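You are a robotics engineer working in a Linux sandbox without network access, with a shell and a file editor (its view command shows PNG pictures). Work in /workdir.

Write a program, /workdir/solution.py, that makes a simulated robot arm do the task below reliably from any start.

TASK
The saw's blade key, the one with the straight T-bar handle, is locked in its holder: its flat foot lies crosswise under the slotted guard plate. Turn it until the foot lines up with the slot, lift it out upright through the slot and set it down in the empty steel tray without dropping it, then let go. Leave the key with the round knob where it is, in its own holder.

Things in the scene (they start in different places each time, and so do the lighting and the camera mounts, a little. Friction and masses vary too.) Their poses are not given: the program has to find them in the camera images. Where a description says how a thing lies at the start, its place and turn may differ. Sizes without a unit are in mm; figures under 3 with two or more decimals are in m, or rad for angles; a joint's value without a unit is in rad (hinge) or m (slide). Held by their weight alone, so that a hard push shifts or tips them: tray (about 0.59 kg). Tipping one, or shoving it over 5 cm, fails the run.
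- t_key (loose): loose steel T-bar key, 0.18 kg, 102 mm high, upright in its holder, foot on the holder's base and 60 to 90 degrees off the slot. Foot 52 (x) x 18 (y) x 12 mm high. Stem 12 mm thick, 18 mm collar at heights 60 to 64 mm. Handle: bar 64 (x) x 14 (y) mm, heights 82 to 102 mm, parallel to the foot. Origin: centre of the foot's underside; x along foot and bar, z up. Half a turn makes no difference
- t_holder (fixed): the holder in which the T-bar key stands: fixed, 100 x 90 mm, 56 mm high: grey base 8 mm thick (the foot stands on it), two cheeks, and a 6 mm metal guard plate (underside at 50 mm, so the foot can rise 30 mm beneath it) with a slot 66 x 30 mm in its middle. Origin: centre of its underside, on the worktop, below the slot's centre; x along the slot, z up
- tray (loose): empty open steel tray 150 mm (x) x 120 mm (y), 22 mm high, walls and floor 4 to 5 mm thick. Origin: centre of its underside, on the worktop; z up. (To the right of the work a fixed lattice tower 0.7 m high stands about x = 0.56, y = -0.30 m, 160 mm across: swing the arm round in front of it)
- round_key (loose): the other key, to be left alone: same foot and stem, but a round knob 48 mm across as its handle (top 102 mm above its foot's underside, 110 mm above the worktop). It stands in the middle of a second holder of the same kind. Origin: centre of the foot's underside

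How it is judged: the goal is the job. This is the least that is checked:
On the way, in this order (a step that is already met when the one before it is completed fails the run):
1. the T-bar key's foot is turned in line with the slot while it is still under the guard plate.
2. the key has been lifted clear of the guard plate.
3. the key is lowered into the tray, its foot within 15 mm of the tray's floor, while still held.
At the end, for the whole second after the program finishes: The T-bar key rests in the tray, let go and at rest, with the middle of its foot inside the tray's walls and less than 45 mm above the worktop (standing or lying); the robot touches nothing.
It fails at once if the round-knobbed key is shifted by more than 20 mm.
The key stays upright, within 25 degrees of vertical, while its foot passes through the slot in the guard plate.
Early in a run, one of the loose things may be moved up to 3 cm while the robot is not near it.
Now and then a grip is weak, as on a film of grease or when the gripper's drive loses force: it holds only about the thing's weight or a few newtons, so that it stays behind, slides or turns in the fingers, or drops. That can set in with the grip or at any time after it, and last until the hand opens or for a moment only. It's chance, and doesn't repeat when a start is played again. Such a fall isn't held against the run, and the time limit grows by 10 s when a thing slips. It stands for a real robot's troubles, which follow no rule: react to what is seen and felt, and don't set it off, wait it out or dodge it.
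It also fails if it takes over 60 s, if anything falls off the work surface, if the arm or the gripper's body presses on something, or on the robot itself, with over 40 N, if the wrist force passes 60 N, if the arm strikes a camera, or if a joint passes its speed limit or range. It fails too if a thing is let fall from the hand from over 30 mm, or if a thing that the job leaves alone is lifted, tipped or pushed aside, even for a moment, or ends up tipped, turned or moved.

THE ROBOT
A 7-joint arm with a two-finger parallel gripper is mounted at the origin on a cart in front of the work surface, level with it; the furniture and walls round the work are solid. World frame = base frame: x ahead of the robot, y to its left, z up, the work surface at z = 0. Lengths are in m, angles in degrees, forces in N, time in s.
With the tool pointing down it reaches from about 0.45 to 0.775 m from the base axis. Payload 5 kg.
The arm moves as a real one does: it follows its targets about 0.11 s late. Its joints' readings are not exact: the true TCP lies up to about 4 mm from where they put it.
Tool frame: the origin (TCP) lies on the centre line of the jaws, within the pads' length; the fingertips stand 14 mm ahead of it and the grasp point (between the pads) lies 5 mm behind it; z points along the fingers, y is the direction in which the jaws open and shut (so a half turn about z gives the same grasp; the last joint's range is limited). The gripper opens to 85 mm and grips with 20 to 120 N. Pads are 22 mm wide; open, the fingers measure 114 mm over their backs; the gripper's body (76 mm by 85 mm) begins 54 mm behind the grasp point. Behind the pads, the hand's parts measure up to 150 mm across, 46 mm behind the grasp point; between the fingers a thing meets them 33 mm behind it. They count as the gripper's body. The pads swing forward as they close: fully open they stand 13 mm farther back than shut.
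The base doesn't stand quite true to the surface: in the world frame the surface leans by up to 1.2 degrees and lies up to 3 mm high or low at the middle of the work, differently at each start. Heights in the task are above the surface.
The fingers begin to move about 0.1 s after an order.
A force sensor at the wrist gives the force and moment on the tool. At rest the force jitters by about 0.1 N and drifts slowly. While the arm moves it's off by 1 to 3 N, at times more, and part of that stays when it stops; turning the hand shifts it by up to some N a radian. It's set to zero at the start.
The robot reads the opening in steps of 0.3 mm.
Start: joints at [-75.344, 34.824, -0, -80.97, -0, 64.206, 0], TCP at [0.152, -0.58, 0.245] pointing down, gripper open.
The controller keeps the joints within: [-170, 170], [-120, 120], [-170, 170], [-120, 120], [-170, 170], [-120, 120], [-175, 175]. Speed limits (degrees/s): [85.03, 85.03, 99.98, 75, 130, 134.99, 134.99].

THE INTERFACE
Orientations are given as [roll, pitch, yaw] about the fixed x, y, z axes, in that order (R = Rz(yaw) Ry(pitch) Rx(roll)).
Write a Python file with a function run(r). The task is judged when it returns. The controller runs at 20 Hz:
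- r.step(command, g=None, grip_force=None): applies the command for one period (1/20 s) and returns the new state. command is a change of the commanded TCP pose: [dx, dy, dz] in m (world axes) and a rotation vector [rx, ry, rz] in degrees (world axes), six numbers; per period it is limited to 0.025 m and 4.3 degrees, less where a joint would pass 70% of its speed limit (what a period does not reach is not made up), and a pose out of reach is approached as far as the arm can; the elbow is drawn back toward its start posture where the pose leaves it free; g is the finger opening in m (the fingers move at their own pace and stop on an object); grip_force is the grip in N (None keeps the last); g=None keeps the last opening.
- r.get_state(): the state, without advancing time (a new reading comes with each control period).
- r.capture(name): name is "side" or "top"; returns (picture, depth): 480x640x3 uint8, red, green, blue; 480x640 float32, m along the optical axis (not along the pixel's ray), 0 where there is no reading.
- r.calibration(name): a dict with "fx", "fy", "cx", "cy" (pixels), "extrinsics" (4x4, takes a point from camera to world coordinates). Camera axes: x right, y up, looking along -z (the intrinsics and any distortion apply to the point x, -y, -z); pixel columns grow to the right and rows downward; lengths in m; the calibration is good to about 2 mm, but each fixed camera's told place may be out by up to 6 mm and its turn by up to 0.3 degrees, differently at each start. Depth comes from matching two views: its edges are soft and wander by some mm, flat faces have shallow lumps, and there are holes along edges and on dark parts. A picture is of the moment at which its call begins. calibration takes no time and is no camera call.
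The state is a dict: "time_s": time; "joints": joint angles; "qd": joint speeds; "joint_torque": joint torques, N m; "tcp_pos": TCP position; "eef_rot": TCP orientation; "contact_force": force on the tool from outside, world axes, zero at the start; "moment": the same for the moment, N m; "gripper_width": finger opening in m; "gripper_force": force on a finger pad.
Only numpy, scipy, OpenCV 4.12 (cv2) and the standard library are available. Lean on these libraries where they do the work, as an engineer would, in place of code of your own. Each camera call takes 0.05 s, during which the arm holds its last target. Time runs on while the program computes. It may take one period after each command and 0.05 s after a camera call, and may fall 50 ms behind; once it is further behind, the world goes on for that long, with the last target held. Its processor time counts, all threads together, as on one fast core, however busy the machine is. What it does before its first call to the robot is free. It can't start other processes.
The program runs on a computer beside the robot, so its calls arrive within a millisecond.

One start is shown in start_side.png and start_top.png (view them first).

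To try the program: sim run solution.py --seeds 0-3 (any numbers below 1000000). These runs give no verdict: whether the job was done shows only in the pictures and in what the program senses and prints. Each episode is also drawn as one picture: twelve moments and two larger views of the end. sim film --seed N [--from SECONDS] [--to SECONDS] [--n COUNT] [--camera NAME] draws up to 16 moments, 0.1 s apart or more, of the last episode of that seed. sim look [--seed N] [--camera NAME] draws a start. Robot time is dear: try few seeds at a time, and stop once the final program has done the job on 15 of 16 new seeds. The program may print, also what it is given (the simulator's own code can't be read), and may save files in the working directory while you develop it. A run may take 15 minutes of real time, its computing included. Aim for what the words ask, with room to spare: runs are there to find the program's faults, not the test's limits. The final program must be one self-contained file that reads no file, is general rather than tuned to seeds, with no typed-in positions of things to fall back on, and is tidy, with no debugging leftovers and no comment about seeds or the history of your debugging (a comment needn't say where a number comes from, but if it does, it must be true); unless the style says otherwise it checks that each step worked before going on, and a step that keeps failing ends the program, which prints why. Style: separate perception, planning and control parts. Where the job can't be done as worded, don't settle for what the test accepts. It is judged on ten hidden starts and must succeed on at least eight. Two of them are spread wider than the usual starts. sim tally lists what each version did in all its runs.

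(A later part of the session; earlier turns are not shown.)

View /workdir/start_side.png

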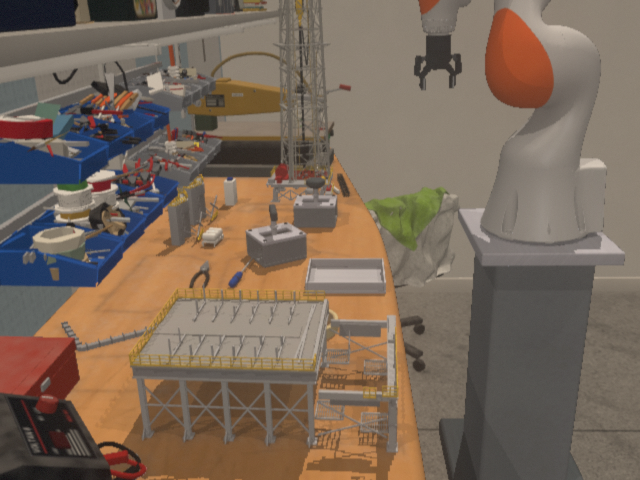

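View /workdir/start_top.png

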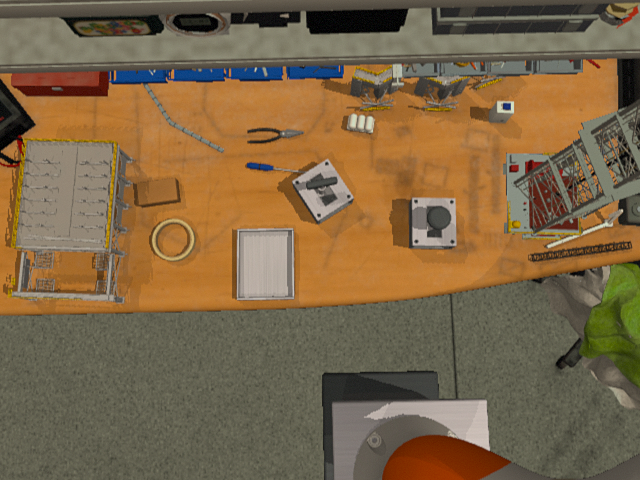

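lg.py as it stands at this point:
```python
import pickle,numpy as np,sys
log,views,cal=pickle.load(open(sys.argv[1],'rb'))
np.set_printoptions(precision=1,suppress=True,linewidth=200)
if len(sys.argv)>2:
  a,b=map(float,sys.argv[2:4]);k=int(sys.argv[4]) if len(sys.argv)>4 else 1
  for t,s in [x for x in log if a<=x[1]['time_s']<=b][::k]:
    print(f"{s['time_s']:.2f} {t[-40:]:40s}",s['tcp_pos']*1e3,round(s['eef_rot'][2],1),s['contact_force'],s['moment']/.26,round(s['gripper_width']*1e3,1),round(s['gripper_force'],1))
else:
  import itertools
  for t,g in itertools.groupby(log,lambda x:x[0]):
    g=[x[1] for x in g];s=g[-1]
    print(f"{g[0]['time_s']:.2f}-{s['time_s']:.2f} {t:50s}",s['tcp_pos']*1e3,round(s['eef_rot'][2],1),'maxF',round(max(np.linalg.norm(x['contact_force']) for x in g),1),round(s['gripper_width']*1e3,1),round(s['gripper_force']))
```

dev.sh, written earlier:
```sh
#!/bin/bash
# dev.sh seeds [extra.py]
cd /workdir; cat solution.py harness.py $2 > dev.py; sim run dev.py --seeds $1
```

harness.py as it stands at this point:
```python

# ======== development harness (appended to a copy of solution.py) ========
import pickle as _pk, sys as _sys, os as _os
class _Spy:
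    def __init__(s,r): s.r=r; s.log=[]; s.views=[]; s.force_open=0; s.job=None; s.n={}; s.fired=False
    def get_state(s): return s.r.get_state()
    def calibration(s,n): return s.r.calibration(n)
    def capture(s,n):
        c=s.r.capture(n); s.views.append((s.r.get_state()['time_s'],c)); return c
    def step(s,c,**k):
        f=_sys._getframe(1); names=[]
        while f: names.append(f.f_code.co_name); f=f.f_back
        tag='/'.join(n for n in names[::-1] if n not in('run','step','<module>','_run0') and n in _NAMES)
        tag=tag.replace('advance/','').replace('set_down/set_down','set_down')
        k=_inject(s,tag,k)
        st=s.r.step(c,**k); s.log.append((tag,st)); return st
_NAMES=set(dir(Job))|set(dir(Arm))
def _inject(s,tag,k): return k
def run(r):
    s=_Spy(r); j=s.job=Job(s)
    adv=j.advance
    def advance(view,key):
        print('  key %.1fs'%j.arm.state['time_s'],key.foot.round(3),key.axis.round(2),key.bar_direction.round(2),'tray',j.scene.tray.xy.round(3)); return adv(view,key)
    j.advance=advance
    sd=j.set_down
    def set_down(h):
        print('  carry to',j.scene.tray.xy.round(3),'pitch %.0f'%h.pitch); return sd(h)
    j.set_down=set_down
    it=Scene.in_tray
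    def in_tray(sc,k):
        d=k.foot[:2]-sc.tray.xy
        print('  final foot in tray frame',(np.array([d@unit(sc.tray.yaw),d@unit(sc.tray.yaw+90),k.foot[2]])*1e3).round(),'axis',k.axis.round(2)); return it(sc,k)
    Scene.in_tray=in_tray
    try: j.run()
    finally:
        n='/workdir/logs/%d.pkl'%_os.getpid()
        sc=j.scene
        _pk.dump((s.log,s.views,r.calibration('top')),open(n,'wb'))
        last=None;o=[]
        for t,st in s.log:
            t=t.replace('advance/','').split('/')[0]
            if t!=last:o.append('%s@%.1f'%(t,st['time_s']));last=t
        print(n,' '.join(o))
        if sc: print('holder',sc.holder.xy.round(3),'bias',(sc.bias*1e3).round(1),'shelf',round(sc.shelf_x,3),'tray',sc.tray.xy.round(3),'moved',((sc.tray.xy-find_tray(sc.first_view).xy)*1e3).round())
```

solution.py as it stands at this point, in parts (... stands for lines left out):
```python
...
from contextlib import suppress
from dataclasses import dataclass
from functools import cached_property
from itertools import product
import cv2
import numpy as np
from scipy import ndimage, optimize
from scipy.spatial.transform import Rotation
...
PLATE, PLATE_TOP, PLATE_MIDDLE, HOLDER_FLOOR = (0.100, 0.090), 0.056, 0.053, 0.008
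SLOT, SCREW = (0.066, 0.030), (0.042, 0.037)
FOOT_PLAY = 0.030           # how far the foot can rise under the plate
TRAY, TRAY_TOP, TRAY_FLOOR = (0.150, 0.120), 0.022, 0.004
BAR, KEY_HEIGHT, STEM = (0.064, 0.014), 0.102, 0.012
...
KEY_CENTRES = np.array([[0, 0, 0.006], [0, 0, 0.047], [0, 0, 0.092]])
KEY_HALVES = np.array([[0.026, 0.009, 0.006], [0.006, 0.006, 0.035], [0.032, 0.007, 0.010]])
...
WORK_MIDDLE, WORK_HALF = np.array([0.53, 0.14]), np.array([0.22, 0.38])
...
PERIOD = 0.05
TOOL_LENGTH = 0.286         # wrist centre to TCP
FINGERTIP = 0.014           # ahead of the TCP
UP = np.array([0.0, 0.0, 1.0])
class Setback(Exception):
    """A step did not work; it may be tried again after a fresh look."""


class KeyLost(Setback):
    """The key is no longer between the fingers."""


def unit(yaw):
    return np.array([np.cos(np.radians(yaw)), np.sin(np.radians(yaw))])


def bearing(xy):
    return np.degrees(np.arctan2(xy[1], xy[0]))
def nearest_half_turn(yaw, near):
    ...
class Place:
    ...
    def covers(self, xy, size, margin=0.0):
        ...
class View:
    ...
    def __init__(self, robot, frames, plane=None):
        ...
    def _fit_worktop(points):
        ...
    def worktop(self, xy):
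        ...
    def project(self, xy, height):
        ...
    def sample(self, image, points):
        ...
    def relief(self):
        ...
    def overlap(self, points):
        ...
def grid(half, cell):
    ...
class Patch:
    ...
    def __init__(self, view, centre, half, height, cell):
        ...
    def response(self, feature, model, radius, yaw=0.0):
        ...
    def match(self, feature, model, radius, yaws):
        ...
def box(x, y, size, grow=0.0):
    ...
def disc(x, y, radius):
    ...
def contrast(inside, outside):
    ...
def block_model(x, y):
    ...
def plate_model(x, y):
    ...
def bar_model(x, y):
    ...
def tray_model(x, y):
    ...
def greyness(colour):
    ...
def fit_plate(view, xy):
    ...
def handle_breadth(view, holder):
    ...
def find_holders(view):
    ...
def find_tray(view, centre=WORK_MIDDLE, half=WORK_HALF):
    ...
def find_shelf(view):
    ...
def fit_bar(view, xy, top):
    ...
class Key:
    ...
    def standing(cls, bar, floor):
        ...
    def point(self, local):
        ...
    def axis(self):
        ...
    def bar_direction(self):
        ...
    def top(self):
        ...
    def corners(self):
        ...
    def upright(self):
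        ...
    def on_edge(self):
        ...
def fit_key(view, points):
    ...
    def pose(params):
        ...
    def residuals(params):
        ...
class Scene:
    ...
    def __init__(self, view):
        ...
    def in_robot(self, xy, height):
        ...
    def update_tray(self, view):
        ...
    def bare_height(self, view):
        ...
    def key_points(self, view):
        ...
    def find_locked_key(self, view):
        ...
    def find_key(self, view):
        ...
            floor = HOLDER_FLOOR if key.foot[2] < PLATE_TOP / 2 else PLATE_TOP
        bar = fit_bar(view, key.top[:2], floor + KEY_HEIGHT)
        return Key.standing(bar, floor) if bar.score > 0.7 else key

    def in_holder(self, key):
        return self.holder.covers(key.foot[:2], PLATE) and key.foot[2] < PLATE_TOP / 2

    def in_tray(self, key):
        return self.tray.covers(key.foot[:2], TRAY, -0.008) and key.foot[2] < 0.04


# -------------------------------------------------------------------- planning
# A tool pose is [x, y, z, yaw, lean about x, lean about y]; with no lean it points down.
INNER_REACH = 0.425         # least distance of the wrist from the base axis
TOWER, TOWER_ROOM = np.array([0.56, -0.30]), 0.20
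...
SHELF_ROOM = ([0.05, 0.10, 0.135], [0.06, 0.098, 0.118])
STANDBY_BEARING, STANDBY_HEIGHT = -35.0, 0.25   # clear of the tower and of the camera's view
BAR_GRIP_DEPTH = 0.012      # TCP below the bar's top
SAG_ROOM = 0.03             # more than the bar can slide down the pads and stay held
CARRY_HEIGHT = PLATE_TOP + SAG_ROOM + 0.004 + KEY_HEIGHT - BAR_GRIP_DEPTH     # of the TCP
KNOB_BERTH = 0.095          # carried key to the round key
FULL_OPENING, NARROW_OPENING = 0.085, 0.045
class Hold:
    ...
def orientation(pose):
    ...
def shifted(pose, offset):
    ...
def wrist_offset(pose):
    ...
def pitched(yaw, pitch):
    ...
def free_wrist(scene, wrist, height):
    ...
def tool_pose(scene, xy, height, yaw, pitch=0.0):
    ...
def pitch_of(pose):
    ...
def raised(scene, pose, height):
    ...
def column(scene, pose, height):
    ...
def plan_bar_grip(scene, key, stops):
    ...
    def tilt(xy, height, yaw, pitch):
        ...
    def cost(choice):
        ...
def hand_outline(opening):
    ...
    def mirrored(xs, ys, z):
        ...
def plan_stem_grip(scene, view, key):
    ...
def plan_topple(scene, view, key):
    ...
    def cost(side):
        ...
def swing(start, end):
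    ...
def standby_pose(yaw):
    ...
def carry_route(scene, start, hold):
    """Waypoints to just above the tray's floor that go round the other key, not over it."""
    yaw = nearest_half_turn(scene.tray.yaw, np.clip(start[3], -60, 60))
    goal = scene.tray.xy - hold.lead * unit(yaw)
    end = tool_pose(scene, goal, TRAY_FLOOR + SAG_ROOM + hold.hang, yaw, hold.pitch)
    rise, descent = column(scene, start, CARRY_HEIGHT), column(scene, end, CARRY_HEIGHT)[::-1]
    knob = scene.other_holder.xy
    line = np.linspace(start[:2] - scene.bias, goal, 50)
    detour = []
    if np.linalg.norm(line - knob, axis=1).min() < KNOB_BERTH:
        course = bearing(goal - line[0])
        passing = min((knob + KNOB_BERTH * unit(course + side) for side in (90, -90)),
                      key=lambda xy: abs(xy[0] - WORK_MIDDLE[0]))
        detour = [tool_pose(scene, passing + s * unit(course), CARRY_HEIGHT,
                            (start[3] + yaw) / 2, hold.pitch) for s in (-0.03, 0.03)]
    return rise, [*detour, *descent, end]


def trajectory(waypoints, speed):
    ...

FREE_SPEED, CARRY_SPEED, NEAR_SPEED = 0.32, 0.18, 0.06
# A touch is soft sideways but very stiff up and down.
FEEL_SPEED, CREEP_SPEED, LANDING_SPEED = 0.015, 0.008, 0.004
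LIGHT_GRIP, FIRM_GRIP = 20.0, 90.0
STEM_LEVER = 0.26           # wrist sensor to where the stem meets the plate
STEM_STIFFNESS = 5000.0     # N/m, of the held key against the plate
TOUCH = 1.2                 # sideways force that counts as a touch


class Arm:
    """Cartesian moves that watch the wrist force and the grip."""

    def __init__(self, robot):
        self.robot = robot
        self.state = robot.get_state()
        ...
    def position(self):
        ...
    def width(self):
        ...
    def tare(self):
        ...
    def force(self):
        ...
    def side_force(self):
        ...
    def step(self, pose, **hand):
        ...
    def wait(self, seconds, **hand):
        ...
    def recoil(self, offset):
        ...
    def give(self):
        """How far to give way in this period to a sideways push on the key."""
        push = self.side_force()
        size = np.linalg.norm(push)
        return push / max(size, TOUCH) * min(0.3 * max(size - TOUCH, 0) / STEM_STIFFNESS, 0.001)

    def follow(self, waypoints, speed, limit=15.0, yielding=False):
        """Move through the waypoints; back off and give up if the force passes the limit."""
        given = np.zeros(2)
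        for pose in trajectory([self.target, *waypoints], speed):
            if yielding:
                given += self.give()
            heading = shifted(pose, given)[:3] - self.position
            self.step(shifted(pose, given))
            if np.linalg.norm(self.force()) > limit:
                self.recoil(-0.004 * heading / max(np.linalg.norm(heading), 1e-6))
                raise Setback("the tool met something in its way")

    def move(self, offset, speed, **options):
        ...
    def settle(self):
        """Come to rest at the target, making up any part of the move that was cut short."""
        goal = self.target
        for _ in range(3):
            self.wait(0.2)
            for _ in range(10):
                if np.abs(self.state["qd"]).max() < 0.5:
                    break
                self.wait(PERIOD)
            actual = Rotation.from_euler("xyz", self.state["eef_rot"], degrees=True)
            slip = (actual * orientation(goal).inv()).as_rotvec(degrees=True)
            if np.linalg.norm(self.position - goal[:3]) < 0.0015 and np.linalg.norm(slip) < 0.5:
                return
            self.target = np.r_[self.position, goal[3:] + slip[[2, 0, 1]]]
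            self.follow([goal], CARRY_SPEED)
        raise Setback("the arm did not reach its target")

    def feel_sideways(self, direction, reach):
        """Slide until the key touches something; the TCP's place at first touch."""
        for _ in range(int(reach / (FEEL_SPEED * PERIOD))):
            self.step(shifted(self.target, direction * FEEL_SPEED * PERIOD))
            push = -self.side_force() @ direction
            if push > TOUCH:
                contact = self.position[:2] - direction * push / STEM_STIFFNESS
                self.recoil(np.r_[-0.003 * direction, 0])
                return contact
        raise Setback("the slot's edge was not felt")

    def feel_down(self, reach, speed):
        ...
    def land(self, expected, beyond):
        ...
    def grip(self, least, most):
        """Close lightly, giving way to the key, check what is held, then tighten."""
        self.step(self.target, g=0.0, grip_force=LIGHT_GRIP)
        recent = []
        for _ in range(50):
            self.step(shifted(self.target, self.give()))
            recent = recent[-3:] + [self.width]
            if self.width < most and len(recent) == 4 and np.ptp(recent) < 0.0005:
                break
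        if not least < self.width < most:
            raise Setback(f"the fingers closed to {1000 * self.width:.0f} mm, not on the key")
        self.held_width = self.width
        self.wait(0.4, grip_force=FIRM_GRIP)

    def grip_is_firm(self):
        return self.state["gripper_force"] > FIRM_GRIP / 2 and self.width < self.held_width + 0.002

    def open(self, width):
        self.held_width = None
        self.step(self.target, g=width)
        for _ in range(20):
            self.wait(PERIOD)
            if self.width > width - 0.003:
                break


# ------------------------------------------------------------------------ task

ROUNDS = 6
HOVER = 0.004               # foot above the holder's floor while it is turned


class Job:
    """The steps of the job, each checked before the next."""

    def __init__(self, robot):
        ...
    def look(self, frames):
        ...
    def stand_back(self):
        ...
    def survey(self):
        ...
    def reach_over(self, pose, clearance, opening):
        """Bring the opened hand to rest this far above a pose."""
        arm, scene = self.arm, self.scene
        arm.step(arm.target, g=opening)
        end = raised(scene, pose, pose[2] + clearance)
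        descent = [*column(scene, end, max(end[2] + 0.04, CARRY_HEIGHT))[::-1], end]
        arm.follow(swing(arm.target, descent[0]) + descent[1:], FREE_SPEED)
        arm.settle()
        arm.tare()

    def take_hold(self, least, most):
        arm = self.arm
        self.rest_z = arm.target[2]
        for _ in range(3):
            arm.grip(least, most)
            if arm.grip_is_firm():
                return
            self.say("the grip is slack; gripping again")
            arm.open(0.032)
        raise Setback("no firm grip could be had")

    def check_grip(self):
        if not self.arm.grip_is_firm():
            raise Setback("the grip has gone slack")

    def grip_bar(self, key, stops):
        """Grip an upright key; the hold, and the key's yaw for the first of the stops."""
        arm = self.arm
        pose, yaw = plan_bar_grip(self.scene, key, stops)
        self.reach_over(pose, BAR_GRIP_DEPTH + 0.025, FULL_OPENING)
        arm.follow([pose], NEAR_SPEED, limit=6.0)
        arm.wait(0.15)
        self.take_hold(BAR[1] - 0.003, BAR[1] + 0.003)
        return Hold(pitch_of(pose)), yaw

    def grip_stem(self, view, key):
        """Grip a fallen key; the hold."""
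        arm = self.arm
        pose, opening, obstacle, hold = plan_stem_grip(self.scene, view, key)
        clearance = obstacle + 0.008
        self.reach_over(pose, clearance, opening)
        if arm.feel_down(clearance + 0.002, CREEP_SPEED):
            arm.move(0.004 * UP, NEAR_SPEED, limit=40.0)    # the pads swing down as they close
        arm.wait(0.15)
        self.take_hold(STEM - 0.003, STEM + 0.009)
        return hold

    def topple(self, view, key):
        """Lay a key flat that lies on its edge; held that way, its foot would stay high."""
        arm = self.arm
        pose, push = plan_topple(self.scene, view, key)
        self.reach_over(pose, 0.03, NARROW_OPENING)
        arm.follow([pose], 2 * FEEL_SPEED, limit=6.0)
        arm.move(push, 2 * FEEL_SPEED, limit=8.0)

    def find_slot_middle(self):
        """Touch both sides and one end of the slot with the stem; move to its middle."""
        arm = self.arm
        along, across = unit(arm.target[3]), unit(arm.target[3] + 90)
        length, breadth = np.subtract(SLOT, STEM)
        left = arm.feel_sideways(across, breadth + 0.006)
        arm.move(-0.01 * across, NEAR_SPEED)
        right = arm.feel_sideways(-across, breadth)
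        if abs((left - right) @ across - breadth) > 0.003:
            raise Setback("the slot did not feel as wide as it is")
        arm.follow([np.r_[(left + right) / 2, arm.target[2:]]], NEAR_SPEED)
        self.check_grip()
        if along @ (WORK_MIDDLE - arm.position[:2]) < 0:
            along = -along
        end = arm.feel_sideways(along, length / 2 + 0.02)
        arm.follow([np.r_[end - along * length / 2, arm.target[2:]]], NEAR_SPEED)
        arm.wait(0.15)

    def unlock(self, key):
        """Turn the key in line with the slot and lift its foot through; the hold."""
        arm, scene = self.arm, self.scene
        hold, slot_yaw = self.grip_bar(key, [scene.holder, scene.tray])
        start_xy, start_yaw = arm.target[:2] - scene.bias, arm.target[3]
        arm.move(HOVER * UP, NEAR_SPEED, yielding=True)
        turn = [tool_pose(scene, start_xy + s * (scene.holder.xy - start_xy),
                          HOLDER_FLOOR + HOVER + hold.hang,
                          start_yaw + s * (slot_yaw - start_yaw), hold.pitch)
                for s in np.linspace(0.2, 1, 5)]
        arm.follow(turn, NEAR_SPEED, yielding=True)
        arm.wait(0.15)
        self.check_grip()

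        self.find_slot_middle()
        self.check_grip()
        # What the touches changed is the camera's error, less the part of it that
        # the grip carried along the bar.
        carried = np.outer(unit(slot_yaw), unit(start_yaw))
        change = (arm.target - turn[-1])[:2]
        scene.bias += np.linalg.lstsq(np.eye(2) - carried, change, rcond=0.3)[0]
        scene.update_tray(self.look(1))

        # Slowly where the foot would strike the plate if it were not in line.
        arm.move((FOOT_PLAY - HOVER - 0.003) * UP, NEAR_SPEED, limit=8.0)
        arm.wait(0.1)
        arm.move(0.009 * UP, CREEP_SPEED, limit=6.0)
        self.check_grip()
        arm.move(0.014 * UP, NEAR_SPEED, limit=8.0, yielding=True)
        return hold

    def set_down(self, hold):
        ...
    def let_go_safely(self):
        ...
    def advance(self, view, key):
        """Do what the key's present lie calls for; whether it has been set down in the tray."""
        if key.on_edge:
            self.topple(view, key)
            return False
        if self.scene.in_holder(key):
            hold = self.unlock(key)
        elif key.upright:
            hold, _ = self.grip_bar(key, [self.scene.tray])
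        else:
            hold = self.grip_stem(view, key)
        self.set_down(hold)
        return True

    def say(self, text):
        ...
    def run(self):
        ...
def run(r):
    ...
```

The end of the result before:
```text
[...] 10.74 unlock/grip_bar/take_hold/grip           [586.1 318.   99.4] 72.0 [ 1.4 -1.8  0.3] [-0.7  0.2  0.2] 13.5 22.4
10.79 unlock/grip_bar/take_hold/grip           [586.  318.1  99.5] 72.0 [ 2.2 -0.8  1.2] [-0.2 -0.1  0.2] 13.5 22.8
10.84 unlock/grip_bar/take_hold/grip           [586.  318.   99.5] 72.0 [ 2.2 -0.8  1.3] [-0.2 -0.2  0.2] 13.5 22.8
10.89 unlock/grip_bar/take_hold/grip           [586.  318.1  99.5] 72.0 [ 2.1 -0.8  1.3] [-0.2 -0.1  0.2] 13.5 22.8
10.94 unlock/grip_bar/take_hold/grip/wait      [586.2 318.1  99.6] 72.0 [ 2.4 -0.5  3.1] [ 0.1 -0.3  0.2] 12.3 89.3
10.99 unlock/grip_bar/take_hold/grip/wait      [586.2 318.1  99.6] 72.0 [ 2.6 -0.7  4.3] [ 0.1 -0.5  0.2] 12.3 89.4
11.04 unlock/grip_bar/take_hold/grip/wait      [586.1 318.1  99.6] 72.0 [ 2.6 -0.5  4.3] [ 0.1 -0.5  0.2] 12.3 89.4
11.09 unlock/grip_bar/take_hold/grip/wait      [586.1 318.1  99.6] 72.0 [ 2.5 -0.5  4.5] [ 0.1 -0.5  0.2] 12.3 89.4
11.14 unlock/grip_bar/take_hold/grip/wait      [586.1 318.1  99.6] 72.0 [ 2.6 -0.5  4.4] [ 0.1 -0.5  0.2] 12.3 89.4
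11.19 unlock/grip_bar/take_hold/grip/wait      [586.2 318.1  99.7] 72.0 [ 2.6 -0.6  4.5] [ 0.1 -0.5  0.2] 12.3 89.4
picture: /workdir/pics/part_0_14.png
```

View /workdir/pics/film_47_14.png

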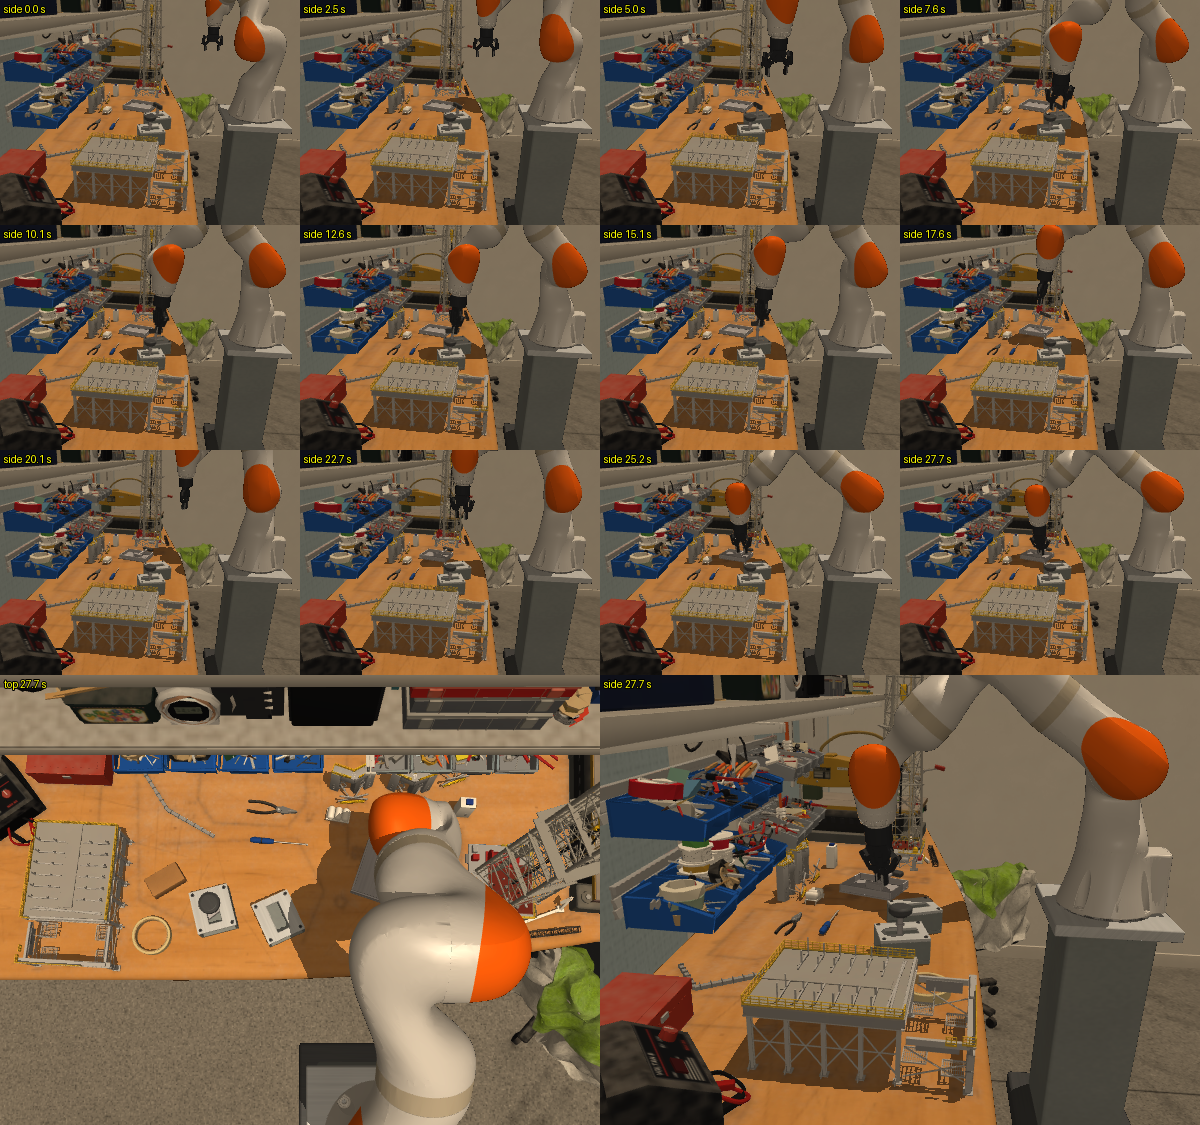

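```bash
cd /workdir; cat > t5.py <<'E'
import pickle,glob,numpy as np
np.set_printoptions(precision=2,suppress=True)
for f in sorted(glob.glob('logs/*.pkl')):
    log=pickle.load(open(f,'rb'))[0]
    i=[k for k,(t,s) in enumerate(log) if 'feel_sideways' in t]
    j=[k for k,(t,s) in enumerate(log) if t.endswith('settle/wait') and 'grip_bar' in t]
    if not i: continue
    z=log[max(k for k in j if k<i[0])][1]
    m=np.array([np.linalg.norm((log[k][1]['moment']-z['moment'])[:2])/.26 for k in i if 'recoil' not in log[k][0]])
    F=np.array([np.linalg.norm(s['contact_force']-z['contact_force']) for t,s in log if t=='unlock/move/follow'])
    print(f,np.percentile(m,[50,80]),'lift F',F.max().round(1))
E
python3 t5.py
```

```text
logs/1367.pkl [0.23 0.25] lift F 3.6
logs/1511.pkl [0.67 0.68] lift F 4.0
logs/1568.pkl [0.06 0.07] lift F 3.4
logs/1569.pkl [0.06 0.08] lift F 3.4
logs/1571.pkl [0.49 0.5 ] lift F 4.0
logs/1604.pkl [0.44 0.46] lift F 3.8
logs/1612.pkl [0.8  1.13] lift F 3.1
logs/1791.pkl [0.49 0.49] lift F 3.7
logs/1792.pkl [0.05 0.07] lift F 3.6
logs/1794.pkl [0.07 0.08] lift F 3.8
logs/1795.pkl [0.06 0.08] lift F 3.7
logs/1829.pkl [0.45 0.46] lift F 3.8
```

```bash
cd /workdir; python3 lg.py logs/1612.pkl 6 14 4; python3 - <<'E'
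s=open('solution.py').read()
def rep(a,b):
    global s
    assert s.count(a)==1,a
    s=s.replace(a,b)
rep('''            heading = shifted(pose, given)[:3] - self.position
            self.step(shifted(pose, given))
            if np.linalg.norm(self.force()) > limit:
                self.recoil(-0.004 * heading / max(np.linalg.norm(heading), 1e-6))
''','''            self.step(shifted(pose, given))
            force = self.force()
            if np.linalg.norm(force) > limit and force @ (self.target[:3] - self.position) < 0:
                self.recoil(0.003 * force / np.linalg.norm(force))
''')
rep("back off and give up if the force passes the limit","give up if resisted by more than the limit")
rep("TOUCH = 1.2                 #","TOUCH = 2.0                 #")
rep('''        arm.follow([np.r_[(left + right) / 2, arm.target[2:]]], NEAR_SPEED)
        self.check_grip()
''','''        arm.follow([np.r_[(left + right) / 2, arm.target[2:]]], NEAR_SPEED)
        arm.wait(0.1)
        arm.tare()
        self.check_grip()
''')
rep('''        # Slowly where''','''        arm.tare()
        # Slowly where''')
rep("arm.move(0.009 * UP, CREEP_SPEED, limit=6.0)","arm.move(0.009 * UP, CREEP_SPEED, limit=5.0)")
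rep("arm.move(0.004 * UP, NEAR_SPEED, limit=40.0)    #","arm.move(0.004 * UP, NEAR_SPEED)    #")
open('solution.py','w').write(s)
s=open('harness.py').read()
s=s.replace("s.log.append((tag,st)); return st","s.log.append((tag,st))\n        if np.linalg.norm(st['contact_force'])>15: print('  HIGH %.2f'%st['time_s'],tag,st['contact_force'].round(1),st['tcp_pos'].round(4),round(st['gripper_width'],4))\n        return st")
open('harness.py','w').write(s)
E
./dev.sh 14-19 drop.py
```

```text
6.03 unlock/grip_bar/reach_over/settle/wait   [479.  232.  133.7] -57.0 [ 0.1 -0.1  0. ] [ 0.4  0.2 -0. ] 85.0 0.0
6.23 unlock/grip_bar/reach_over/settle/wait   [479.  232.  133.7] -57.0 [ 0.2 -0.  -0. ] [ 0.4  0.2 -0. ] 85.0 0.0
6.43 unlock/grip_bar/reach_over/settle/wait   [479.  231.9 133.7] -57.0 [ 0.1 -0.   0.1] [ 0.4  0.2 -0. ] 85.0 0.0
6.63 unlock/grip_bar/follow                   [479.1 232.  130.1] -57.0 [0.4 0.2 0.2] [0.4 0.2 0. ] 85.0 0.0
6.83 unlock/grip_bar/follow                   [479.  232.  118.5] -57.0 [-0.3  0.1 -1. ] [ 0.4  0.2 -0. ] 85.0 0.0
7.03 unlock/grip_bar/follow                   [479.  232.  106.6] -57.0 [ 0.   0.2 -0.4] [0.4 0.3 0. ] 85.0 0.0
7.23 unlock/grip_bar/wait                     [478.9 232.   97.5] -57.0 [ 0.1  0.1 -0.7] [ 0.4  0.2 -0. ] 85.0 0.0
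7.43 unlock/grip_bar/grip                     [479.  232.   96.8] -57.0 [ 0.1 -0.1 -0. ] [0.4 0.2 0. ] 85.0 0.0
7.63 unlock/grip_bar/grip                     [479.  232.   96.7] -57.0 [ 0.   0.1 -0.1] [ 0.4  0.2 -0. ] 58.5 0.0
7.83 unlock/grip_bar/grip                     [479.  232.   96.7] -57.0 [-0.  -0.1  0. ] [0.4 0.2 0. ] 27.8 0.0
8.03 unlock/grip_bar/grip                     [479.  232.   96.7] -57.0 [-0.2  0.1  0.4] [ 0.2  0.5 -0. ] 13.5 24.6
8.23 unlock/grip_bar/grip/wait                [479.2 232.1  96.8] -57.0 [-0.5  0.   3.8] [ 0.1  0.6 -0. ] 12.6 88.3
8.43 unlock/move/follow                       [479.  232.   97.9] -57.0 [-0.  -0.1 -2.1] [ 0.6  0.4 -0. ] 12.9 64.7
8.63 unlock/follow                            [479.1 232.1 100.6] -55.2 [-0.1 -0.1 -2.2] [ 0.6  0.3 -0. ] 12.9 64.6
8.83 unlock/follow                            [479.3 232.  100.6] -43.8 [ 0.1 -0.3 -1.5] [0.4 0.4 0. ] 12.9 64.6
9.03 unlock/follow                            [479.6 231.9 100.6] -30.8 [-0.   0.6 -2.2] [ 0.3  0.6 -0. ] 12.9 64.6
9.23 unlock/follow                            [479.9 232.  100.6] -17.8 [-0.1 -0.1 -2.1] [ 0.2  0.6 -0. ] 12.9 64.6
9.43 unlock/follow                            [480.3 232.  100.7] -4.8 [ 0.3 -0.2 -2.2] [ 0.   0.6 -0. ] 12.9 64.6
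9.63 unlock/follow                            [480.6 232.  100.7] 8.2 [ 0.3  0.6 -1.9] [-0.1  0.6 -0. ] 12.9 64.6
9.83 unlock/follow                            [480.8 231.9 100.6] 20.8 [ 1.  -0.4 -2.5] [-0.5  0.4 -0. ] 12.9 64.6
10.03 unlock/wait                              [481.1 231.7 100.7] 24.9 [ 2.2 -2.7 -2.2] [-3.  -1.3 -0.4] 12.9 64.5
10.23 unlock/find_slot_middle/move/follow      [482.1 229.4 100.7] 25.0 [-0.1  0.2 -2. ] [-0.3  0.6 -0. ] 12.9 64.3
10.43 unlock/find_slot_middle/move/follow      [485.7 221.7 100.6] 25.0 [ 0.9 -0.9 -2.1] [-0.5  0.5 -0. ] 12.9 64.3
10.63 unlock/find_slot_middle/feel_sideways    [487.2 218.5 100.6] 25.0 [ 0.3  0.3 -1.9] [-0.3  0.6 -0. ] 12.9 64.3
10.83 unlock/find_slot_middle/feel_sideways    [488.5 215.8 100.6] 25.0 [ 0.5  0.3 -1.9] [-0.3  0.6 -0. ] 12.9 64.3
11.03 unlock/find_slot_middle/follow           [488.8 215.1 100.6] 25.0 [ 1.2 -0.7 -1.7] [-1.1  0.3 -0.1] 12.9 63.9
11.23 unlock/find_slot_middle/follow           [485.7 221.6 100.6] 25.0 [-0.   1.  -2.3] [-0.1  0.6 -0. ] 12.9 63.9
11.43 unlock/find_slot_middle/feel_sideways    [486.6 223.6 100.6] 25.0 [ 0.2  0.5 -1.9] [-0.3  0.6  0. ] 12.9 63.9
11.63 unlock/find_slot_middle/feel_sideways    [489.2 224.9 100.5] 25.0 [ 0.6  0.2 -1.8] [-0.3  0.6 -0. ] 12.9 63.9
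11.83 unlock/find_slot_middle/feel_sideways    [491.9 226.2 100.6] 25.0 [ 0.4 -0.  -2.1] [-0.3  0.6 -0. ] 12.9 63.9
12.03 unlock/find_slot_middle/feel_sideways    [494.6 227.5 100.6] 25.0 [ 0.   0.2 -1.9] [-0.3  0.6 -0. ] 12.9 63.9
12.23 unlock/find_slot_middle/feel_sideways    [497.3 228.6 100.5] 25.0 [ 0.4  0.6 -2.1] [-0.3  0.6 -0. ] 12.9 63.9
12.43 unlock/find_slot_middle/feel_sideways    [500.  229.9 100.5] 25.0 [ 0.1 -0.  -2. ] [-0.5  0.9 -0. ] 12.9 63.2
12.63 unlock/find_slot_middle/feel_sideways    [502.7 231.2 100.5] 25.0 [-2.2 -1.   1.5] [-1.   2.2 -0. ] 12.9 61.8
12.83 unlock/find_slot_middle/follow           [498.8 229.4 100.5] 25.0 [ 1.4  0.6 -1. ] [-0.1  0.1 -0. ] 12.9 61.7
13.03 unlock/find_slot_middle/follow           [489.  224.8 100.5] 25.0 [ 0.1  0.6 -1.9] [-0.2  0.4  0. ] 12.9 61.7
13.23 unlock/find_slot_middle/follow           [479.3 220.3 100.5] 25.0 [-0.2  0.  -1.9] [-0.4  0.8 -0. ] 12.9 61.6
13.57 unlock/move/follow                       [477.7 219.6 100.5] 25.0 [ 0.3  0.2 -2.4] [-0.3  0.5 -0. ] 12.9 62.9
13.77 unlock/move/follow                       [477.7 219.5 106.7] 25.0 [-0.1  0.2 -2. ] [-0.3  0.6 -0. ] 12.9 62.9
13.97 unlock/move/follow                       [477.8 219.6 118.5] 25.0 [ 0.7  0.1 -1.2] [-0.3  0.5 -0. ] 12.9 62.9
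seed 14: ran (41.84 s, 1.54 s of it while the program computed)
  peaks (forces smoothed over 0.04 s; joint_speed as a share of its limit): {'wrist_N': 13.81, 'joint_speed': 0.47}
  printed:
      key 2.5s [0.479 0.232 0.008] [0. 0. 1.] [ 0.54 -0.84  0.  ] tray [ 0.584 -0.016]
      carry to [ 0.605 -0.022] pitch -6
    injected drop at share 0.64
    18.0 s: the key slipped out of the fingers
      key 20.6s [ 0.598 -0.015  0.007] [-0.66 -0.71  0.24] [ 0.72 -0.69 -0.06] tray [ 0.605 -0.022]
      carry to [ 0.605 -0.022] pitch -1
      final foot in tray frame [54. -8.  8.] axis [-0.91  0.41  0.04]
    39.7 s: done: the key rests in the tray
    /workdir/logs/1986.pkl stand_back@0.1 unlock@3.3 set_down@15.8 let_go_safely@18.0 stand_back@18.4 grip_stem@21.3 set_down@27.8 stand_back@36.8
    holder [0.481 0.232] bias [  0.1 -10. ] shelf 0.675 tray [ 0.599 -0.019] moved [15. -3.]
seed 15: ran (44.23 s, 1.43 s of it while the program computed)
  peaks (forces smoothed over 0.04 s; joint_speed as a share of its limit): {'wrist_N': 8.63, 'joint_speed': 0.56}
  printed:
      key 2.7s [ 0.547 -0.099  0.008] [0. 0. 1.] [0.59 0.81 0.  ] tray [0.455 0.179]
      carry to [0.473 0.197] pitch 0
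    injected drop at share 0.72
    19.8 s: the key slipped out of the fingers
      key 22.7s [0.471 0.171 0.01 ] [-0.38  0.91  0.19] [0.92 0.37 0.1 ] tray [0.473 0.197]
      carry to [0.473 0.197] pitch 1
      final foot in tray frame [48.  1.  8.] axis [-0.97 -0.25  0.02]
    42.1 s: done: the key rests in the tray
    /workdir/logs/1988.pkl stand_back@0.1 unlock@3.4 set_down@17.3 let_go_safely@19.8 stand_back@20.2 grip_stem@23.4 set_down@29.6 stand_back@39.1
    holder [ 0.547 -0.096] bias [ 0.8 -5.7] shelf 0.678 tray [0.473 0.197] moved [18. 18.]
seed 16: stopped at 60.00 s: out of time (60.0 s, 1.97 s of it while the program computed)
  peaks (forces smoothed over 0.04 s; joint_speed as a share of its limit): {'wrist_N': 6.91, 'joint_speed': 0.46}
  printed:
      key 2.5s [0.519 0.369 0.008] [0. 0. 1.] [ 0. -1.  0.] tray [0.551 0.002]
      carry to [ 0.545 -0.016] pitch -0
    injected drop at share 0.89
    21.7 s: the key slipped out of the fingers
      key 24.4s [ 0.582 -0.012  0.026] [ 1.   -0.03 -0.05] [-0.04  0.15 -0.99] tray [ 0.545 -0.016]
      key 34.3s [ 0.581 -0.011  0.025] [ 0.99  0.13 -0.04] [-0.05  0.09 -0.99] tray [ 0.545 -0.016]
      key 43.9s [ 0.59  -0.014  0.026] [0.93 0.35 0.12] [-0.13  0.02  0.99] tray [ 0.545 -0.016]
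      key 53.3s [ 0.588 -0.016  0.03 ] [0.85 0.53 0.01] [-0.35  0.55  0.75] tray [ 0.545 -0.016]
seed 17: ran (41.33 s, 1.43 s of it while the program computed)
  peaks (forces smoothed over 0.04 s; joint_speed as a share of its limit): {'wrist_N': 11.7, 'joint_speed': 0.56}
  printed:
      key 2.5s [ 0.461 -0.108  0.008] [0. 0. 1.] [0.05 1.   0.  ] tray [0.515 0.134]
      carry to [0.515 0.116] pitch -0
    injected drop at share 0.68
    18.0 s: the key slipped out of the fingers
      key 20.8s [0.501 0.104 0.007] [-0.53  0.82  0.23] [-0.84 -0.55  0.03] tray [0.515 0.116]
      carry to [0.515 0.116] pitch -1
      final foot in tray frame [49.  0.  8.] axis [-1.   -0.05  0.02]
    39.2 s: done: the key rests in the tray
    /workdir/logs/1993.pkl stand_back@0.1 unlock@3.2 set_down@15.9 let_go_safely@18.0 stand_back@18.4 grip_stem@21.5 set_down@28.2 stand_back@36.4
    holder [ 0.458 -0.109] bias [ 5.4 -4.6] shelf 0.673 tray [0.515 0.116] moved [  0. -18.]
seed 18: ran (39.25 s, 1.4 s of it while the program computed)
  peaks (forces smoothed over 0.04 s; joint_speed as a share of its limit): {'wrist_N': 12.6, 'joint_speed': 0.57}
  printed:
      key 2.6s [ 0.466 -0.025  0.008] [0. 0. 1.] [0.26 0.97 0.  ] tray [0.569 0.143]
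      carry to [0.572 0.173] pitch -3
    injected drop at share 0.36
    17.8 s: the key slipped out of the fingers
      key 20.8s [0.578 0.061 0.008] [ 0.9  -0.44 -0.01] [ 0.44  0.9  -0.04] tray [0.572 0.173]
      HIGH 25.84 grip_stem/feel_down/recoil [-4.1 -1.  15.6] [0.6092 0.035  0.0166] 0.0451
      carry to [0.572 0.173] pitch -6
      final foot in tray frame [-53.  -8.   8.] axis [0.98 0.2  0.  ]
    37.1 s: done: the key rests in the tray
    /workdir/logs/2021.pkl stand_back@0.1 unlock@3.3 set_down@16.1 let_go_safely@17.9 stand_back@18.3 grip_stem@21.4 set_down@27.2 stand_back@34.2
    holder [ 0.466 -0.027] bias [-2.6 -9.3] shelf 0.674 tray [0.572 0.173] moved [ 3. 30.]
seed 19: ran (38.3 s, 1.4 s of it while the program computed)
  peaks (forces smoothed over 0.04 s; joint_speed as a share of its limit): {'wrist_N': 12.31, 'joint_speed': 0.48}
  printed:
      key 2.7s [0.593 0.151 0.008] [0. 0. 1.] [0.59 0.81 0.  ] tray [ 0.509 -0.115]
      carry to [ 0.53  -0.103] pitch -9
    injected drop at share 0.09
    18.0 s: the key slipped out of the fingers
      key 20.5s [0.5   0.05  0.004] [-0.95 -0.3   0.01] [ 0.3  -0.95 -0.01] tray [ 0.53  -0.103]
      HIGH 24.92 grip_stem/feel_down/recoil [-3.2 -0.6 17.7] [0.4618 0.0287 0.0111] 0.0451
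      carry to [ 0.53  -0.103] pitch 6
      final foot in tray frame [51.  6.  8.] axis [-1.    0.    0.02]
    36.2 s: done: the key rests in the tray
    /workdir/logs/2024.pkl stand_back@0.1 unlock@3.4 set_down@16.8 let_go_safely@18.0 stand_back@18.4 grip_stem@21.2 set_down@26.3 stand_back@33.8
    holder [0.595 0.151] bias [-1.7 -9.8] shelf 0.677 tray [ 0.53  -0.103] moved [21. 12.]
seed 14 drawn, picture: /workdir/pics/film_53_14.png
seed 15 drawn, picture: /workdir/pics/film_53_15.png
seed 16 drawn, picture: /workdir/pics/film_53_16.png
seed 17 drawn, picture: /workdir/pics/film_53_17.png
seed 18 drawn, picture: /workdir/pics/film_53_18.png
seed 19 drawn, picture: /workdir/pics/film_53_19.png
6 run
```

```bash
cd /workdir; cat > t6.py <<'E'
import pickle,glob,numpy as np,itertools
np.set_printoptions(precision=2,suppress=True,linewidth=220)
for f in sorted(glob.glob('logs/*.pkl')):
    log=pickle.load(open(f,'rb'))[0]
    G=[(t,[x[1] for x in g]) for t,g in itertools.groupby(log,lambda x:x[0])]
    I=[i for i,(t,g) in enumerate(G) if t.endswith('feel_sideways')]
    if len(I)<3: continue
    g=G[I[2]][1];z=G[I[2]-1][1][-1]
    d=g[-1]['tcp_pos'][:2]-g[3]['tcp_pos'][:2];d/=np.linalg.norm(d)
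    p=np.array([-(np.array([-(s['moment']-z['moment'])[1],(s['moment']-z['moment'])[0]])/.26)@d for s in g])
    print(f[5:9],len(p),'first',p[:4],'mid mean/sd/max',p[4:-10].mean().round(2),p[4:-10].std().round(3),p[4:-10].max().round(2),'last',p[-8:],round(g[0]['gripper_force']))
E
python3 t6.py
```

```text
1367 43 first [ 0.07  0.05 -0.   -0.03] mid mean/sd/max -0.02 0.01 0.0 last [ 0.   -0.   -0.01  0.01 -0.01 -0.02 -0.02  3.82] 88
1511 45 first [0.1  0.09 0.03 0.  ] mid mean/sd/max -0.0 0.016 0.03 last [-0.02 -0.01  0.01 -0.01  0.    0.    0.01  3.11] 89
1568 44 first [ 0.06  0.08 -0.01 -0.03] mid mean/sd/max -0.03 0.013 -0.01 last [-0.05 -0.04 -0.05 -0.06 -0.07 -0.02 -0.04  4.06] 88
1569 35 first [0.1  0.09 0.04 0.01] mid mean/sd/max -0.0 0.012 0.02 last [ 0.   -0.02  0.02 -0.   -0.01 -0.03 -0.03  1.92] 88
1571 45 first [0.11 0.07 0.01 0.03] mid mean/sd/max -0.02 0.014 0.02 last [-0.02 -0.02 -0.02 -0.01 -0.01 -0.02 -0.02  3.83] 88
1604 34 first [0.07 0.08 0.04 0.02] mid mean/sd/max 0.02 0.015 0.04 last [0.01 0.03 0.02 0.01 0.01 0.02 0.   2.07] 88
1612 28 first [0.1  0.12 0.05 0.02] mid mean/sd/max 0.02 0.012 0.04 last [0.03 0.51 0.42 0.42 0.47 0.47 0.52 1.8 ] 64
1791 45 first [ 0.07  0.06  0.01 -0.05] mid mean/sd/max -0.04 0.012 -0.0 last [-0.03 -0.04 -0.04 -0.04 -0.03 -0.04 -0.04  3.84] 88
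1792 35 first [ 0.08  0.09  0.02 -0.  ] mid mean/sd/max -0.01 0.013 0.01 last [-0.02 -0.04 -0.03 -0.04 -0.01 -0.01 -0.03  1.21] 88
1794 38 first [0.09 0.1  0.02 0.04] mid mean/sd/max 0.01 0.012 0.03 last [-0.01  0.03  0.   -0.02  0.01 -0.01  0.    3.51] 88
1795 44 first [0.12 0.12 0.09 0.05] mid mean/sd/max 0.03 0.013 0.06 last [0.03 0.02 0.03 0.   0.04 0.02 0.01 4.34] 88
1829 34 first [ 0.04  0.06  0.03 -0.01] mid mean/sd/max -0.01 0.009 0.0 last [-0.01 -0.02 -0.01 -0.01 -0.03 -0.01 -0.01  2.24] 89
1986 23 first [ 0.08  0.08  0.02 -0.01] mid mean/sd/max -0.01 0.012 0.01 last [-0.   -0.    0.02 -0.01  0.01 -0.01  0.79  4.9 ] 88
1988 29 first [0.11 0.07 0.03 0.03] mid mean/sd/max 0.02 0.012 0.04 last [-0.02  0.01  0.02  0.02  0.01  0.01  0.12  4.6 ] 88
1993 41 first [0.09 0.12 0.04 0.03] mid mean/sd/max 0.02 0.011 0.04 last [ 0.01  0.    0.01 -0.04  0.01  0.01  0.02  2.14] 88
2021 49 first [0.1  0.1  0.04 0.  ] mid mean/sd/max 0.01 0.011 0.03 last [ 0.01  0.04  0.03  0.03  0.   -0.01  0.    4.15] 88
2024 23 first [0.1  0.09 0.02 0.01] mid mean/sd/max -0.0 0.012 0.02 last [-0.02  0.01 -0.01 -0.02  0.    0.02  0.67  5.47] 88
```

```bash
cd /workdir; python3 - <<'E'
s=open('solution.py').read()
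def rep(a,b):
    global s
    assert s.count(a)==1,a
    s=s.replace(a,b)
def between(a,b,new):
    global s
    i=s.index(a);j=s.index(b,i) if b else len(s);s=s[:i]+new+s[j:]
rep('''def unit(yaw):''','''class WeakGrip(Setback):
    """The key is still between the fingers, but they no longer hold it fast."""


def unit(yaw):''')
between("        for _ in range(int(reach / (FEEL_SPEED * PERIOD))):","        raise Setback(\"the slot's edge",'''        pushes = []
        for _ in range(int(reach / (FEEL_SPEED * PERIOD))):
            self.step(shifted(self.target, direction * FEEL_SPEED * PERIOD))
            pushes.append(-self.side_force() @ direction)
            if pushes[-1] > TOUCH:
                contact = self.position[:2] - direction * pushes[-1] / STEM_STIFFNESS
                self.recoil(np.r_[-0.003 * direction, 0])
                return contact
            if len(pushes) >= 12 and min(pushes[-4:]) > np.median(pushes) + DRAG:
                raise WeakGrip("the key turns in the fingers")
''')
rep("counts as a touch\n","counts as a touch\nDRAG = 0.15                 # a lasting force short of a touch: the key is giving way\n")
rep("STEM_STIFFNESS, 0.001)","STEM_STIFFNESS, 0.0015)")
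rep('''                if np.abs(self.state["qd"]).max() < 0.5:
''','''                if np.linalg.norm(self.position - goal[:3]) < 0.0005:
''')
between("    def grip_is_firm","    def open(self",'''    def check_grip(self):
        if self.state["gripper_force"] < FIRM_GRIP / 2 or self.width > self.held_width + 0.002:
            raise WeakGrip("the grip has gone slack")

''')
between("    def take_hold","    def grip_bar",'''    def take_hold(self, widths):
        arm = self.arm
        self.rest_z = arm.target[2]
        for _ in range(TRIES):
            try:
                arm.grip(*widths)
                return
            except WeakGrip as trouble:
                self.say(f"{trouble}; gripping again")
                arm.open(0.032)
        raise Setback("no firm grip could be had")

''')
rep("        self.wait(0.4, grip_force=FIRM_GRIP)\n","        self.wait(0.4, grip_force=FIRM_GRIP)\n        self.check_grip()\n")
rep("self.take_hold(BAR[1] - 0.003, BAR[1] + 0.003)","self.take_hold(BAR_WIDTHS)")
rep("self.take_hold(STEM - 0.003, STEM + 0.009)","self.take_hold(STEM_WIDTHS)")
rep("ROUNDS = 6\n","ROUNDS, TRIES = 6, 3\nBAR_WIDTHS, STEM_WIDTHS = (0.011, 0.017), (0.008, 0.021)    # openings that mean a good grip\n")
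between("    def find_slot_middle","    def unlock",'''    def find_slot_middle(self):
        """Touch both sides and one end of the slot with the stem; move to its middle."""
        arm = self.arm
        along, across = unit(arm.target[3]), unit(arm.target[3] + 90)
        length, breadth = np.subtract(SLOT, STEM)
        arm.check_grip()
        left = arm.feel_sideways(across, breadth + 0.006)
        arm.move(-0.01 * across, NEAR_SPEED)
        right = arm.feel_sideways(-across, breadth)
        if abs((left - right) @ across - breadth) > 0.003:
            raise Setback("the slot did not feel as wide as it is")
        arm.follow([np.r_[(left + right) / 2, arm.target[2:]]], NEAR_SPEED)
        arm.check_grip()
        if along @ (WORK_MIDDLE - arm.position[:2]) < 0:
            along = -along
        end = arm.feel_sideways(along, length / 2 + 0.02)
        arm.follow([np.r_[end - along * length / 2, arm.target[2:]]], NEAR_SPEED)
        arm.wait(0.15)
        arm.check_grip()

    def centre_in_slot(self):
        """Find the slot's middle with a grip that holds, standing the key down to renew it."""
        arm = self.arm
        start = arm.target
        for _ in range(TRIES):
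            try:
                self.find_slot_middle()
                return
            except WeakGrip as trouble:
                self.say(f"{trouble}; gripping again")
                arm.follow([start], NEAR_SPEED, yielding=True)
                self.let_go_safely()
                arm.follow([np.r_[arm.target[:2], self.rest_z, start[3:]]], NEAR_SPEED)
                arm.wait(0.15)
                self.take_hold(BAR_WIDTHS)
                arm.move(HOVER * UP, NEAR_SPEED, yielding=True)
        raise Setback("the grip keeps giving way")

''')
rep('''        arm.follow(turn, NEAR_SPEED, yielding=True)
        arm.wait(0.15)
        self.check_grip()

        self.find_slot_middle()
        self.check_grip()
''','''        arm.follow(turn, NEAR_SPEED, limit=25.0, yielding=True)
        arm.wait(0.15)

        self.centre_in_slot()
''')
rep("        self.check_grip()\n        arm.move(0.014","        arm.check_grip()\n        arm.move(0.014")
between("        if key.on_edge:\n            self.topple","        if self.scene.in_holder(key)",'''        if key.on_edge and not self.scene.across_rim(key):
            self.topple(view, key)
            return False
''')
rep("        self.set_down(hold)\n        return True","        self.set_down(hold)\n        return not key.on_edge")
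rep('''    def in_tray(self, key):''','''    def across_rim(self, key):
        return self.tray.covers(key.foot[:2], TRAY) != self.tray.covers(key.top[:2], TRAY)

    def in_tray(self, key):''')
rep('''    rise, descent = column(scene, start''','''    if scene.tray.covers(start[:2] - scene.bias, TRAY, -0.02):
        return [raised(scene, start, start[2] + SAG_ROOM)], [end]
    rise, descent = column(scene, start''')
rep('''"""Waypoints to just above the tray's floor that go round the other key, not over it."""''','''"""Waypoints up, and on to just above the tray's floor: round the other key, not over it."""''')
open('solution.py','w').write(s)
E
./dev.sh 16 drop.py; ./dev.sh 100-105
```

```text
seed 16: stopped at 60.00 s: out of time (60.0 s, 1.9 s of it while the program computed)
  peaks (forces smoothed over 0.04 s; joint_speed as a share of its limit): {'wrist_N': 16.21, 'joint_speed': 0.46}
  printed:
      key 2.5s [0.519 0.369 0.008] [0. 0. 1.] [ 0. -1.  0.] tray [0.551 0.002]
      carry to [ 0.545 -0.016] pitch -0
    injected drop at share 0.89
    21.1 s: the key slipped out of the fingers
      key 23.8s [ 0.581 -0.009  0.026] [ 1.   -0.04 -0.07] [-0.07 -0.16 -0.98] tray [ 0.545 -0.016]
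      HIGH 27.49 grip_stem/feel_down/recoil [-3.3  1.3 16.7] [ 0.6233 -0.0092  0.039 ] 0.0451
      carry to [ 0.545 -0.016] pitch -10
      key 37.3s [ 0.496 -0.032  0.023] [0.97 0.21 0.15] [ 0.15  0.02 -0.99] tray [ 0.545 -0.016]
      key 45.8s [ 0.504 -0.026  0.021] [0.89 0.4  0.19] [-0.34  0.35  0.87] tray [ 0.545 -0.016]
      key 54.4s [ 0.501 -0.031  0.021] [0.95 0.25 0.18] [-0.28  0.47  0.83] tray [ 0.545 -0.016]
seed 16 drawn, picture: /workdir/pics/film_54_16.png
1 run
seed 100: ran (30.2 s, 1.1 s of it while the program computed)
  peaks (forces smoothed over 0.04 s; joint_speed as a share of its limit): {'wrist_N': 7.7, 'joint_speed': 0.47}
  printed:
      key 2.5s [0.501 0.314 0.008] [0. 0. 1.] [0.1  0.99 0.  ] tray [0.584 0.059]
      carry to [0.596 0.077] pitch -4
      final foot in tray frame [-4. -0.  4.] axis [0. 0. 1.]
    28.0 s: done: the key rests in the tray
    /workdir/logs/2143.pkl stand_back@0.1 unlock@3.1 set_down@17.7 stand_back@25.3
    holder [0.502 0.313] bias [4.7 4.1] shelf 0.683 tray [0.596 0.077] moved [12. 18.]
seed 101: ran (31.46 s, 1.11 s of it while the program computed)
  peaks (forces smoothed over 0.04 s; joint_speed as a share of its limit): {'wrist_N': 6.87, 'joint_speed': 0.43}
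  printed:
      key 2.5s [0.438 0.462 0.008] [0. 0. 1.] [ 0. -1.  0.] tray [0.515 0.02 ]
      carry to [0.491 0.023] pitch 0
      final foot in tray frame [-3.  0.  4.] axis [0. 0. 1.]
    29.3 s: done: the key rests in the tray
    /workdir/logs/2149.pkl stand_back@0.1 unlock@3.1 set_down@18.3 stand_back@27.2
    holder [0.446 0.461] bias [-0.1 -2. ] shelf 0.672 tray [0.491 0.023] moved [-24.   3.]
seed 102: ran (27.61 s, 1.16 s of it while the program computed)
  peaks (forces smoothed over 0.04 s; joint_speed as a share of its limit): {'wrist_N': 8.98, 'joint_speed': 0.42}
  printed:
      key 2.5s [0.435 0.164 0.008] [0. 0. 1.] [0.78 0.63 0.  ] tray [ 0.548 -0.106]
      carry to [ 0.524 -0.109] pitch -5
      final foot in tray frame [-2.  4.  4.] axis [0. 0. 1.]
    25.4 s: done: the key rests in the tray
    /workdir/logs/2147.pkl stand_back@0.1 unlock@3.1 set_down@15.9 stand_back@23.6
    holder [0.438 0.166] bias [-0.2 -4.4] shelf 0.683 tray [ 0.524 -0.109] moved [-24.  -3.]
seed 103: ran (29.08 s, 1.13 s of it while the program computed)
  peaks (forces smoothed over 0.04 s; joint_speed as a share of its limit): {'wrist_N': 13.7, 'joint_speed': 0.42}
  printed:
      key 2.5s [0.447 0.274 0.008] [0. 0. 1.] [ 0.16 -0.99  0.  ] tray [0.488 0.134]
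      carry to [0.488 0.134] pitch 0
      final foot in tray frame [2. 9. 4.] axis [0. 0. 1.]
    26.9 s: done: the key rests in the tray
    /workdir/logs/2146.pkl stand_back@0.1 unlock@3.2 set_down@17.7 stand_back@24.5
    holder [0.446 0.274] bias [  0.8 -13.3] shelf 0.675 tray [0.473 0.122] moved [-15. -12.]
seed 104: ran (27.86 s, 1.21 s of it while the program computed)
  peaks (forces smoothed over 0.04 s; joint_speed as a share of its limit): {'wrist_N': 10.03, 'joint_speed': 0.42}
  printed:
      key 2.5s [ 0.505 -0.092  0.008] [0. 0. 1.] [0.63 0.78 0.  ] tray [0.476 0.188]
      carry to [0.455 0.173] pitch 0
      final foot in tray frame [-1. -3.  4.] axis [0. 0. 1.]
    25.6 s: done: the key rests in the tray
    /workdir/logs/2176.pkl stand_back@0.1 unlock@3.2 set_down@16.4 stand_back@23.1
    holder [ 0.508 -0.094] bias [ 6.1 -4.5] shelf 0.68 tray [0.455 0.173] moved [-21. -15.]
seed 105: ran (28.37 s, 1.17 s of it while the program computed)
  peaks (forces smoothed over 0.04 s; joint_speed as a share of its limit): {'wrist_N': 9.42, 'joint_speed': 0.47}
  printed:
      key 2.5s [0.448 0.195 0.008] [0. 0. 1.] [ 0.16 -0.99  0.  ] tray [0.527 0.398]
      carry to [0.536 0.422] pitch 0
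      final foot in tray frame [ 7. -1.  4.] axis [0. 0. 1.]
    26.2 s: done: the key rests in the tray
    /workdir/logs/2179.pkl stand_back@0.1 unlock@3.2 set_down@14.5 stand_back@22.2
    holder [0.464 0.191] bias [ -8.4 -10.8] shelf 0.689 tray [0.536 0.422] moved [ 9. 24.]
seed 100 drawn, picture: /workdir/pics/film_60_100.png
seed 101 drawn, picture: /workdir/pics/film_60_101.png
seed 102 drawn, picture: /workdir/pics/film_60_102.png
seed 103 drawn, picture: /workdir/pics/film_60_103.png
seed 104 drawn, picture: /workdir/pics/film_60_104.png
seed 105 drawn, picture: /workdir/pics/film_60_105.png
6 run
```

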